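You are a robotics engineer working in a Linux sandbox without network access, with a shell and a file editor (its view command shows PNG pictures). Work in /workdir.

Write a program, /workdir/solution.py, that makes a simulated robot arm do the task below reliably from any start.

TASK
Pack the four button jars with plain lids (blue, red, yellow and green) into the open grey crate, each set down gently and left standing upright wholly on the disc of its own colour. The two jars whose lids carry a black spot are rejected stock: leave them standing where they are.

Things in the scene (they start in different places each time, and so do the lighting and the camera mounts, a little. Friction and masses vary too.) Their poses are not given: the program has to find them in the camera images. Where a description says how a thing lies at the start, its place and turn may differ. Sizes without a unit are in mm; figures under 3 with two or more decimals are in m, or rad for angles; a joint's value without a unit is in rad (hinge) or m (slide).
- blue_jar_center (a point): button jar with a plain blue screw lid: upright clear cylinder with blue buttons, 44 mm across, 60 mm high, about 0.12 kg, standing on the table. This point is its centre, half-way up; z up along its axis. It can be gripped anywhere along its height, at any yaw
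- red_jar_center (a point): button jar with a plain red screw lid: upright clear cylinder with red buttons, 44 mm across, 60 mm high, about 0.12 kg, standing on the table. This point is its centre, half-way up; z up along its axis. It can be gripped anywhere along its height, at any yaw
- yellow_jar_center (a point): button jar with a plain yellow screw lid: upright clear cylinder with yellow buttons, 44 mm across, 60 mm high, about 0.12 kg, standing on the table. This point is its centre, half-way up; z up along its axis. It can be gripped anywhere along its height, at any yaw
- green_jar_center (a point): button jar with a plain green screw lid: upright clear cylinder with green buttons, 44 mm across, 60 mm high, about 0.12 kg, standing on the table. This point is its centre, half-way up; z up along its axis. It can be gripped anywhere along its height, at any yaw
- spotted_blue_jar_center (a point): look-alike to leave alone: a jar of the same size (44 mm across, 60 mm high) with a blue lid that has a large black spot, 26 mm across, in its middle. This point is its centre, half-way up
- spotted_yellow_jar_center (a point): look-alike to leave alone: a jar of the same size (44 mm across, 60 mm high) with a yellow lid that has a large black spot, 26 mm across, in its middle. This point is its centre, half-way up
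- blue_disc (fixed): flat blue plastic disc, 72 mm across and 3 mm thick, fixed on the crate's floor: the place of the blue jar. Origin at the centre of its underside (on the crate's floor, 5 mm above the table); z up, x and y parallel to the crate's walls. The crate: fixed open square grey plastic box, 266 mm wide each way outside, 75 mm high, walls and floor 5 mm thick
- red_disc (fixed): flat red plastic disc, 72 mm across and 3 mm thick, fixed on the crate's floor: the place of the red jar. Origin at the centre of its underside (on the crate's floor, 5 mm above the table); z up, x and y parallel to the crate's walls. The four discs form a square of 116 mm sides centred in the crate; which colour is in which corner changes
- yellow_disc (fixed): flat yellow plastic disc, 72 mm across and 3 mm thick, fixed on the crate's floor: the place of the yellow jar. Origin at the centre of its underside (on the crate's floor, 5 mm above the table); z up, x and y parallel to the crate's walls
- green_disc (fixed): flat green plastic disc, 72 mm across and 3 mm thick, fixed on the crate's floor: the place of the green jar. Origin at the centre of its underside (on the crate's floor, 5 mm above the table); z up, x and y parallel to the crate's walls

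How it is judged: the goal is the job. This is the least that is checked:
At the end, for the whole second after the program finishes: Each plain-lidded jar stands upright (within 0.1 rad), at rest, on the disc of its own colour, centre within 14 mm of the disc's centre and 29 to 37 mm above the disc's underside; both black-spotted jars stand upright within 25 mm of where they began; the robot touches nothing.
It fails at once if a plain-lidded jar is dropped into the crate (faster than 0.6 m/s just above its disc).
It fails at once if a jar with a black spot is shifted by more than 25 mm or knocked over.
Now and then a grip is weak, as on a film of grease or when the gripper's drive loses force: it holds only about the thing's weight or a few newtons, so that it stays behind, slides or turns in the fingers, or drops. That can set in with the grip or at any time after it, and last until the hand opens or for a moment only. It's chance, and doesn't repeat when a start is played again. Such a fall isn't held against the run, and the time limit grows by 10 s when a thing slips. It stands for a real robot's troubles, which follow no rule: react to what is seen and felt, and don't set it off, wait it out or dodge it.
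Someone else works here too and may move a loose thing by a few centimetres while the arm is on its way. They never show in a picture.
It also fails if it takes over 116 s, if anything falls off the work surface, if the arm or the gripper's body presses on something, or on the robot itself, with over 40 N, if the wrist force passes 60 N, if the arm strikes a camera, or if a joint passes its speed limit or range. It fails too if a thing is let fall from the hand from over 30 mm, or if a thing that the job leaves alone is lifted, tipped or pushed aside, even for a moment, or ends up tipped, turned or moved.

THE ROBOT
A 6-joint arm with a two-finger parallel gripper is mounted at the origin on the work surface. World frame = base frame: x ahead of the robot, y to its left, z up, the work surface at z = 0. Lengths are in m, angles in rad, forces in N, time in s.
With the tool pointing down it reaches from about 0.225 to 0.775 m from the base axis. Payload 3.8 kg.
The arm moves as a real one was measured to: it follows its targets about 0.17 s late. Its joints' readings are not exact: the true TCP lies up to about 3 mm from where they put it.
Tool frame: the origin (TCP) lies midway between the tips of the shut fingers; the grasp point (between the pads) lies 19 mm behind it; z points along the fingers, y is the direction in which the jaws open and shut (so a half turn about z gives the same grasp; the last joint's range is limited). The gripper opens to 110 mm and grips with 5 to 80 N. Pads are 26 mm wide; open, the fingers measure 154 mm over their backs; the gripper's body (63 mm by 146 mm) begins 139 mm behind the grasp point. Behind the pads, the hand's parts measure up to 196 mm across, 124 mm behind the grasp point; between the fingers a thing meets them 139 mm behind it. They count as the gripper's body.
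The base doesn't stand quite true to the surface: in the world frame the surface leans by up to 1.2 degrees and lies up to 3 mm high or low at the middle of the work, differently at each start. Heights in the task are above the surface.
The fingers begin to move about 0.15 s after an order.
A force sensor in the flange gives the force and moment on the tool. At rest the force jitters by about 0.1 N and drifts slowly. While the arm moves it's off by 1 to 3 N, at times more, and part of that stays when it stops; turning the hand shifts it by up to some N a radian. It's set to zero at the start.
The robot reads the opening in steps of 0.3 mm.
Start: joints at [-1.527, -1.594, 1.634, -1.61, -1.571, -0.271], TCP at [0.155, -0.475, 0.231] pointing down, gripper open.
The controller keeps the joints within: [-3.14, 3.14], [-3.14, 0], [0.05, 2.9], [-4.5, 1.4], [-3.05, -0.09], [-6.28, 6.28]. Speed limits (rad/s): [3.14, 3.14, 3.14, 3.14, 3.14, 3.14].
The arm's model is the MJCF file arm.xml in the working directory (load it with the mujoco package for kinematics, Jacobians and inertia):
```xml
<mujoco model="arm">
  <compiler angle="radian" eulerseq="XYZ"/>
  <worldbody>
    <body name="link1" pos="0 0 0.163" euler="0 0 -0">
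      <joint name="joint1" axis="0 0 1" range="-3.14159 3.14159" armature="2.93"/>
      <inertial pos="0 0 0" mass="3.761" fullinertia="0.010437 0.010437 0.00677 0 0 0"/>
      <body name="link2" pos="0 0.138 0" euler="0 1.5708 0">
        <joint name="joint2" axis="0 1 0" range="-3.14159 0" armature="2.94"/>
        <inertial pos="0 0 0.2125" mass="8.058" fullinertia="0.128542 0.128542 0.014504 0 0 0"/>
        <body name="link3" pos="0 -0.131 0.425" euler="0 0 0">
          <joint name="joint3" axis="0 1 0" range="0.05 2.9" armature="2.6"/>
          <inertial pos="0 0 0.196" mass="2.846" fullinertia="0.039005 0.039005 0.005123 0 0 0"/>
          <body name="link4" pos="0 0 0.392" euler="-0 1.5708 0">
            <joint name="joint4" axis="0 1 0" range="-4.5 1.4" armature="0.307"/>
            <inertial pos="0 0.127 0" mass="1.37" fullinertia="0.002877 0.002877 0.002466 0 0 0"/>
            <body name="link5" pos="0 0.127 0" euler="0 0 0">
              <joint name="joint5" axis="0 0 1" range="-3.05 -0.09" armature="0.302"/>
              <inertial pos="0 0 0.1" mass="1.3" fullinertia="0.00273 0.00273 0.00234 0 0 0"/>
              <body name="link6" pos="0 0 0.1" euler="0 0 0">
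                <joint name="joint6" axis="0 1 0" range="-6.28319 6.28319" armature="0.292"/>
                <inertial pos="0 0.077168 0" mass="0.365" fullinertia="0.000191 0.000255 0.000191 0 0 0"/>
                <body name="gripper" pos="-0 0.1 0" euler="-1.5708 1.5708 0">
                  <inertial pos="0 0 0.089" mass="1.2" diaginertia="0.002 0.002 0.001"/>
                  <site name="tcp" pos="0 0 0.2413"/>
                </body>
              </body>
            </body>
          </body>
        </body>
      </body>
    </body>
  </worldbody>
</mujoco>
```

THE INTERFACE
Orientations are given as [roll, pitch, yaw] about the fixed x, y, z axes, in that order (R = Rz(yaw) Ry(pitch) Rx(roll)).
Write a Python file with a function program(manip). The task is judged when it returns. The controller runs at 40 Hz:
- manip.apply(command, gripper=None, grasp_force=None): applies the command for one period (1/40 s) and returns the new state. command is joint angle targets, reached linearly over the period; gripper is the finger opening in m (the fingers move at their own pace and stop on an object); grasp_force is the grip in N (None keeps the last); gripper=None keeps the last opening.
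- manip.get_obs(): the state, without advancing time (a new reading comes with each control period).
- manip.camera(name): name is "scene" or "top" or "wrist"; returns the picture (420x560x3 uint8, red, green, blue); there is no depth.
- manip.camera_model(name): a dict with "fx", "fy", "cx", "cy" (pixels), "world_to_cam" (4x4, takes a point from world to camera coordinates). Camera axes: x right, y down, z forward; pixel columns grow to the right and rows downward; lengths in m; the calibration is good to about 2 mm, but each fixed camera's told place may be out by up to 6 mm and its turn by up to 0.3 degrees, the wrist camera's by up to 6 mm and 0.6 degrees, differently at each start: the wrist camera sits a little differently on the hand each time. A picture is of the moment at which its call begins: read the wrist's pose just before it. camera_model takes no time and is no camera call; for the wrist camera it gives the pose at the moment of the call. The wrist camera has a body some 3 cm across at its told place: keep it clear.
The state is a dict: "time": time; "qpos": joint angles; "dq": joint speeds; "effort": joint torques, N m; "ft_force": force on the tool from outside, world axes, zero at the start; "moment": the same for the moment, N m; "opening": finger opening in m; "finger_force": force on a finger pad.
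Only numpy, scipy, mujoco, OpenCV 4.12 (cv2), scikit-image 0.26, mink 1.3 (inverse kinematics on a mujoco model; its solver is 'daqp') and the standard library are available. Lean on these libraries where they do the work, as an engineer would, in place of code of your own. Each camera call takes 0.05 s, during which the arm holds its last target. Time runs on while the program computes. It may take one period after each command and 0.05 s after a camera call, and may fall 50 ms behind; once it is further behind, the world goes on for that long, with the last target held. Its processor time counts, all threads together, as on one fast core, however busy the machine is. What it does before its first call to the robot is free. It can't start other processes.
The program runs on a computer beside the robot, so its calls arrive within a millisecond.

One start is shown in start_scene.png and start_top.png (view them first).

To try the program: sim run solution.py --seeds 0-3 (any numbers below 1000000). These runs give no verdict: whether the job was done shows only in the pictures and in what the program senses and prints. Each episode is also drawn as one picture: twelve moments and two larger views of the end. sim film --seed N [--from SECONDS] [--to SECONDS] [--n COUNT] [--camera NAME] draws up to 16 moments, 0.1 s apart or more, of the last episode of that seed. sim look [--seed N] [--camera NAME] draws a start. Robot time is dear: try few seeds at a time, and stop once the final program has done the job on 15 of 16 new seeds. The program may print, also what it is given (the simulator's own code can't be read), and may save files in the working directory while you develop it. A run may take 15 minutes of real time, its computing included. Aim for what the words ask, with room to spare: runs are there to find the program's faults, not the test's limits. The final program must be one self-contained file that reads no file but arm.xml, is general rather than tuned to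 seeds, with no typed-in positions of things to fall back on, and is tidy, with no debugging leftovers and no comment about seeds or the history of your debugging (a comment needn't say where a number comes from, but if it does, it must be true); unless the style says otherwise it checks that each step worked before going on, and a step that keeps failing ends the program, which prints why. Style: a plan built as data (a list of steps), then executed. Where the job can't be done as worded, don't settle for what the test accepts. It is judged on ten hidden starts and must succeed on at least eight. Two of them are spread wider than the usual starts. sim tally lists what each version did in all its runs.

View /workdir/start_scene.png

View /workdir/start_top.png

```bash
cd /workdir; ls -la; sim --help; sim run --help; sim look --help; sim film --help; nproc
```

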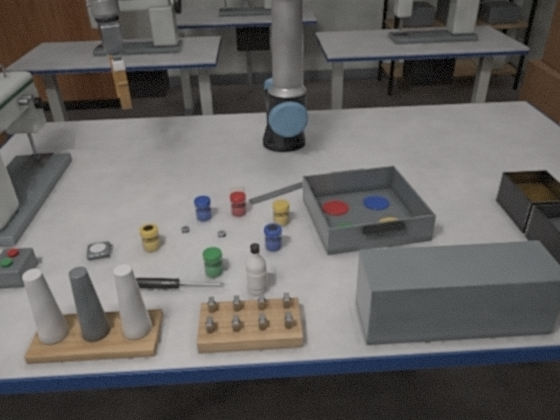

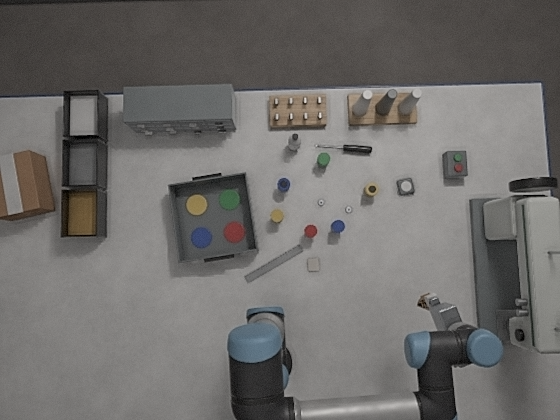

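```text
total 632
drwxr-xr-x  3 agent agent   4096 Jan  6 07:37 .
drwxr-xr-x 23 root  root    4096 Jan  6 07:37 ..
-rw-r--r--  1 agent agent   1907 Jan  1  1970 arm.xml
drwxr-xr-x  2 agent agent   4096 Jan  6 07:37 pics
-rw-r--r--  1 agent agent 317339 Jan  1  1970 start_scene.png
-rw-r--r--  1 agent agent 310757 Jan  1  1970 start_top.png
usage: sim [-h] {run,look,film,tally} ...

positional arguments:
  {run,look,film,tally}

options:
  -h, --help            show this help message and exit
usage: sim run [-h] [--seeds SEEDS] [--film] program

positional arguments:
  program

options:
  -h, --help     show this help message and exit
  --seeds SEEDS
  --film
usage: sim look [-h] [--seed SEED] [--camera CAMERA]

options:
  -h, --help       show this help message and exit
  --seed SEED
  --camera CAMERA
usage: sim film [-h] [--seed SEED] [--from START] [--to STOP] [--n N]
                [--camera CAMERA]

options:
  -h, --help       show this help message and exit
  --seed SEED
  --from START
  --to STOP
  --n N
  --camera CAMERA
4
```

```bash
cd /workdir; for s in 0 1 2 3 4 5; do sim look --seed $s --camera top; done; sim look --seed 0 --camera wrist; sim look --seed 0; ls pics; sim tally
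```

```text
picture: /workdir/pics/look_1.png
picture: /workdir/pics/look_2.png
picture: /workdir/pics/look_3.png
picture: /workdir/pics/look_4.png
picture: /workdir/pics/look_5.png
picture: /workdir/pics/look_6.png
picture: /workdir/pics/look_7.png
picture: /workdir/pics/look_8.png
look_1.png
look_2.png
look_3.png
look_4.png
look_5.png
look_6.png
look_7.png
look_8.png
no runs yet
```

```bash
cd /workdir; python -c "
import cv2,numpy as np
im=[cv2.imread(f'pics/look_{i}.png') for i in range(1,9)]
print([i.shape for i in im])
cv2.imwrite('m.png',np.vstack([np.hstack(im[i:i+2]) for i in (0,2,4,6)]))"
```

View /workdir/m.png

```text
[(420, 560, 3), (420, 560, 3), (420, 560, 3), (420, 560, 3), (420, 560, 3), (420, 560, 3), (420, 560, 3), (420, 560, 3)]
```

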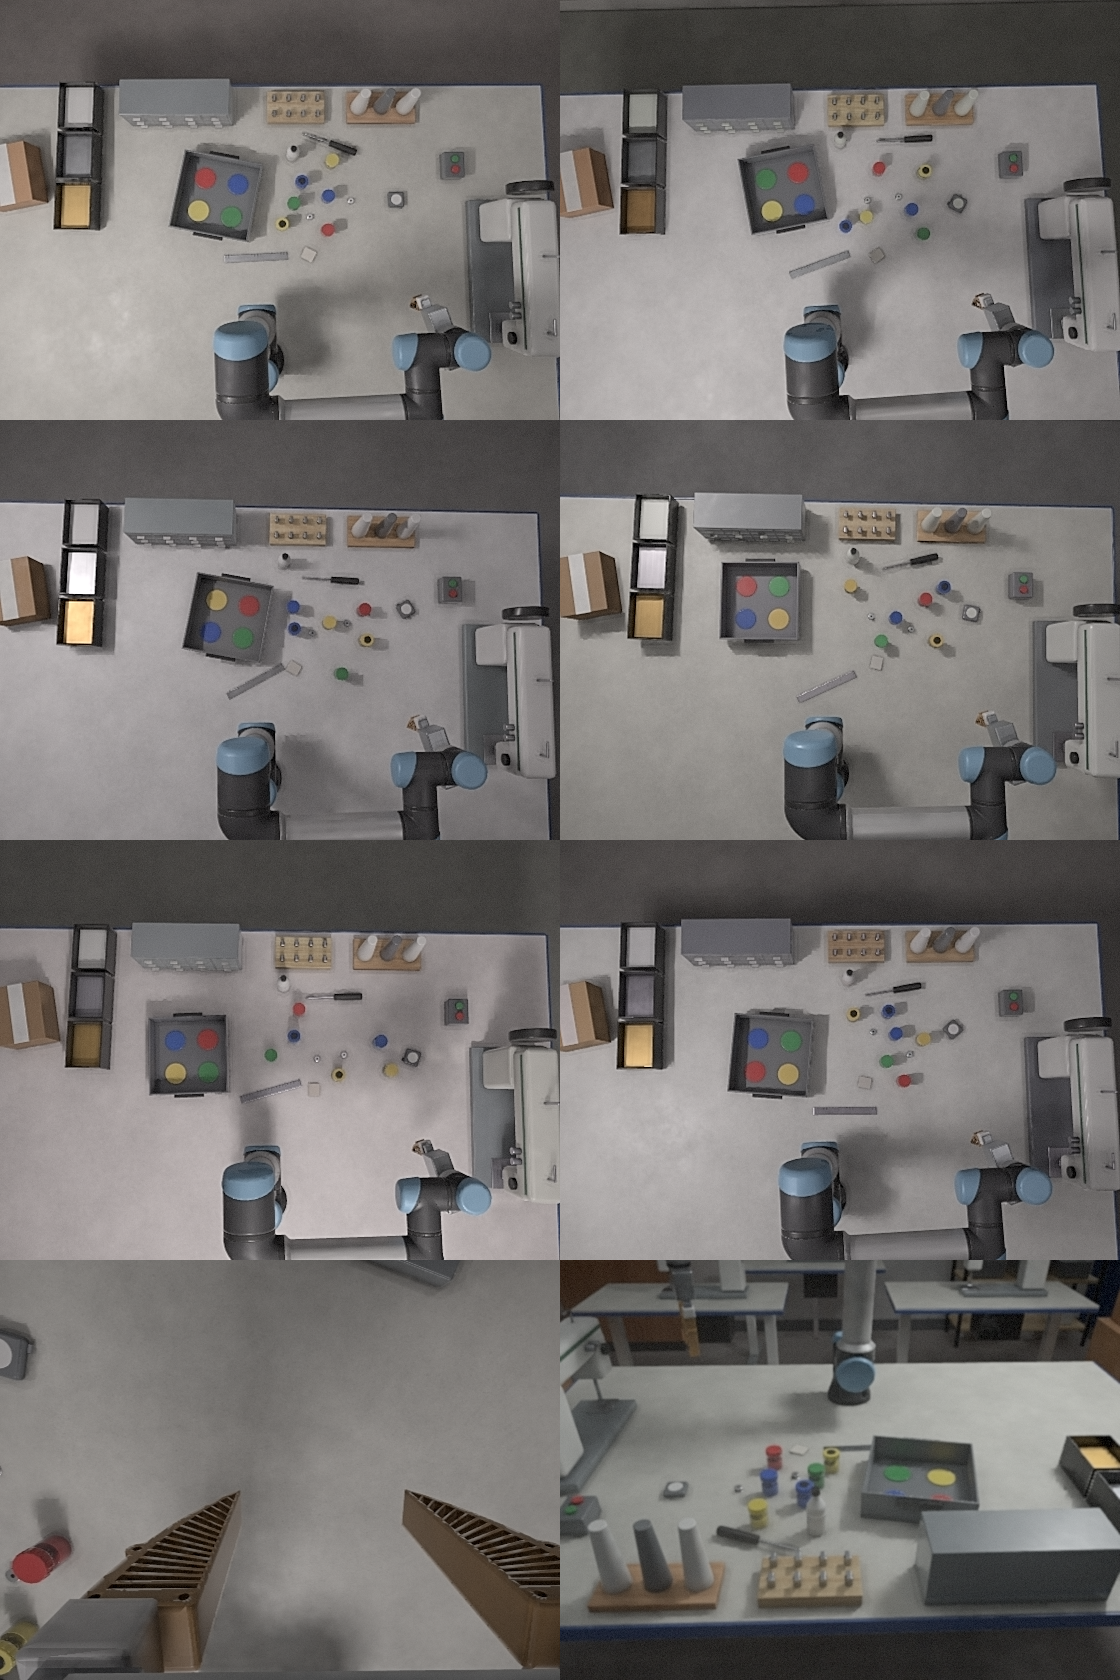

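```bash
cd /workdir; mkdir -p data; cat > probe.py <<'E'
import numpy as np, mujoco, mink, pickle, time
from scipy.spatial.transform import Rotation as Rot
M=mujoco.MjModel.from_xml_path('arm.xml'); cfg=mink.Configuration(M)
task=mink.FrameTask('tcp','site',1,1,lm_damping=1e-6)
def fk(q):
    cfg.update(np.array(q)); return cfg.get_transform_frame_to_world('tcp','site').as_matrix()
def ik(p,yaw,q):
    T=np.eye(4);T[:3,:3]=Rot.from_euler('xyz',[np.pi,0,yaw]).as_matrix();T[:3,3]=p
    task.set_target(mink.SE3.from_matrix(T));cfg.update(np.array(q))
    for i in range(3): cfg.integrate_inplace(mink.solve_ik(cfg,[task],1,'daqp',1e-8,limits=[]),1)
    return cfg.q.copy()
def program(m):
    log=[];tr=[]
    def snap(tag):
        for c in ('wrist','top','scene'):
            o=m.get_obs();cm=m.camera_model(c);log.append((tag,c,o,cm,m.camera(c),fk(o['qpos'])))
    o=m.get_obs();q=np.array(o['qpos']);T=fk(q);print(T,o)
    snap('start')
    for l in log: print(l[1],l[3])
    C=np.linalg.inv(T)@np.linalg.inv(log[0][3]['world_to_cam']);print('cam in tool',C)
    p=T[:3,3];yaw=np.arctan2(T[1,0],T[0,0]);print(yaw)
    def go(p1,y1,t,g=None):
        nonlocal p,yaw,q
        n=int(t*40)
        for i in range(1,n+1):
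            s=i/n;s=s**3*(10-15*s+6*s*s);q=ik(p+(np.array(p1)-p)*s,yaw+(y1-yaw)*s,q);o=m.apply(q,g);tr.append((q,o))
        p=np.array(p1);yaw=y1
        for i in range(24):o=m.apply(q,g);tr.append((q,o))
        print(p,yaw,q.round(2),fk(o['qpos'])[:3,3],o['ft_force'],o['opening'])
    y0=yaw
    go([.42,-.17,.25],y0+1.57,2.5);snap('a')
    go([.5,-.17,.15],y0+1.57,1,.07);snap('b')
    go([.5,-.17,.15],y0,1.5,.044);snap('c')
    go([.48,.16,.2],y0+1.57,2,.11);snap('d')
    go([.48,.16,.12],y0+1.57,1,0.0);snap('e')
    pickle.dump((log,tr),open('data/probe.pkl','wb'))
E
sim run probe.py --seeds 0
```

```text
seed 0: ran (13.2 s)
  peaks (forces smoothed over 0.04 s; joint_speed as a share of its limit): {'wrist_N': 1.01, 'joint_speed': 0.6}
  printed:
    [[-3.09626927e-01  9.50858121e-01 -8.58359949e-07  1.54812668e-01]
     [ 9.50858121e-01  3.09626927e-01  1.66360360e-05 -4.75418152e-01]
     [ 1.60842813e-05  4.33478618e-06 -1.00000000e+00  2.31098026e-01]
     [ 0.00000000e+00  0.00000000e+00  0.00000000e+00  1.00000000e+00]] {'time': 0.0, 'qpos': array([-1.527312, -1.594308,  1.633812, -1.610292, -1.5708  , -0.27132 ]), 'dq': array([ 0.00094307, -0.00081113, -0.00376957, -0.00102331, -0.00346448,
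            0.00033155]), 'effort': array([-1.74884748e-01, -2.28798917e+01, -2.45972394e+01, -2.83805743e+00,
            8.07120063e-03,  1.68744327e-03]), 'ft_force': array([0., 0., 0.]), 'moment': array([-3.50165655e-05, -4.92694264e-04,  2.98035884e-04]), 'finger_force': 0.0, 'opening': 0.110446}
    wrist {'fx': 341.8410008172622, 'fy': 341.8410008172622, 'cx': 284.9508935166375, 'cy': 206.6073631303713, 'world_to_cam': array([[-9.50709344e-01, -3.10082072e-01,  9.23043153e-04,
             2.29850250e-02],
           [-3.00999722e-01,  9.23569983e-01,  2.37524008e-01,
             4.55082428e-01],
           [-7.45044315e-02,  2.25538459e-01, -9.71381230e-01,
             5.75354873e-01],
           [ 0.00000000e+00,  0.00000000e+00,  0.00000000e+00,
             1.00000000e+00]])}
    top {'fx': 466.55118286213445, 'fy': 466.55118286213445, 'cx': 279.79753991840516, 'cy': 207.2055473257243, 'world_to_cam': array([[-0.0073507 , -0.99992221, -0.0100769 , -0.05839603],
           [-0.99577087,  0.0082423 , -0.09150106,  0.52113845],
           [ 0.091577  ,  0.00936169, -0.99575399,  1.58350544],
           [ 0.        ,  0.        ,  0.        ,  1.        ]])}
    scene {'fx': 493.60010605512457, 'fy': 493.60010605512457, 'cx': 280.11141567366, 'cy': 208.07079266188222, 'world_to_cam': array([[ 0.03755281,  0.99914281,  0.01741916,  0.02695789],
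           [ 0.554582  , -0.00633697, -0.83210495, -0.23735649],
           [-0.8312813 ,  0.04090823, -0.55434459,  1.72603553],
           [ 0.        ,  0.        ,  0.        ,  1.        ]])}
    cam in tool [[-4.78828130e-04  9.71385457e-01  2.37508029e-01 -7.87151848e-02]
     [-9.99999455e-01 -2.44864950e-04 -1.01457462e-03  2.36765643e-02]
     [-9.27385638e-04 -2.37508386e-01  9.71385046e-01 -2.19677843e-01]
     [ 0.00000000e+00  0.00000000e+00  0.00000000e+00  1.00000000e+00]]
    1.8855969804187962
    [ 0.42 -0.17  0.25] 3.4555969804187963 [-0.68 -1.71  1.69 -1.55 -1.57 -1.  ] [ 0.41999903 -0.17000831  0.24999796] [-10.34363603  -7.31575836  -0.33678546] 0.110446
    [ 0.5  -0.17  0.15] 3.4555969804187963 [-0.58 -1.5   1.74 -1.82 -1.57 -0.9 ] [ 0.49998514 -0.16999207  0.14999421] [-10.96433141  -6.84885337   0.30504006] 0.069874
    [ 0.5  -0.17  0.15] 1.8855969804187962 [-0.58 -1.5   1.74 -1.82 -1.57  0.67] [ 0.50000595 -0.17000566  0.15000163] [-0.94374098  0.5450148  -0.24690623] 0.044114
    [0.48 0.16 0.2 ] 3.4555969804187963 [ 0.05 -1.57  1.69 -1.69 -1.57 -0.26] [0.48000054 0.15999388 0.19999784] [-10.28325453  -7.85921506  -0.35157723] 0.11012400000000001
    [0.48 0.16 0.12] 3.4555969804187963 [ 0.05 -1.53  1.86 -1.9  -1.57 -0.26] [0.47999994 0.15999561 0.11999904] [-10.8203523   -7.07992911  -0.18116346] 0.000322
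seed 0 drawn, picture: /workdir/pics/film_1_0.png
1 run
```

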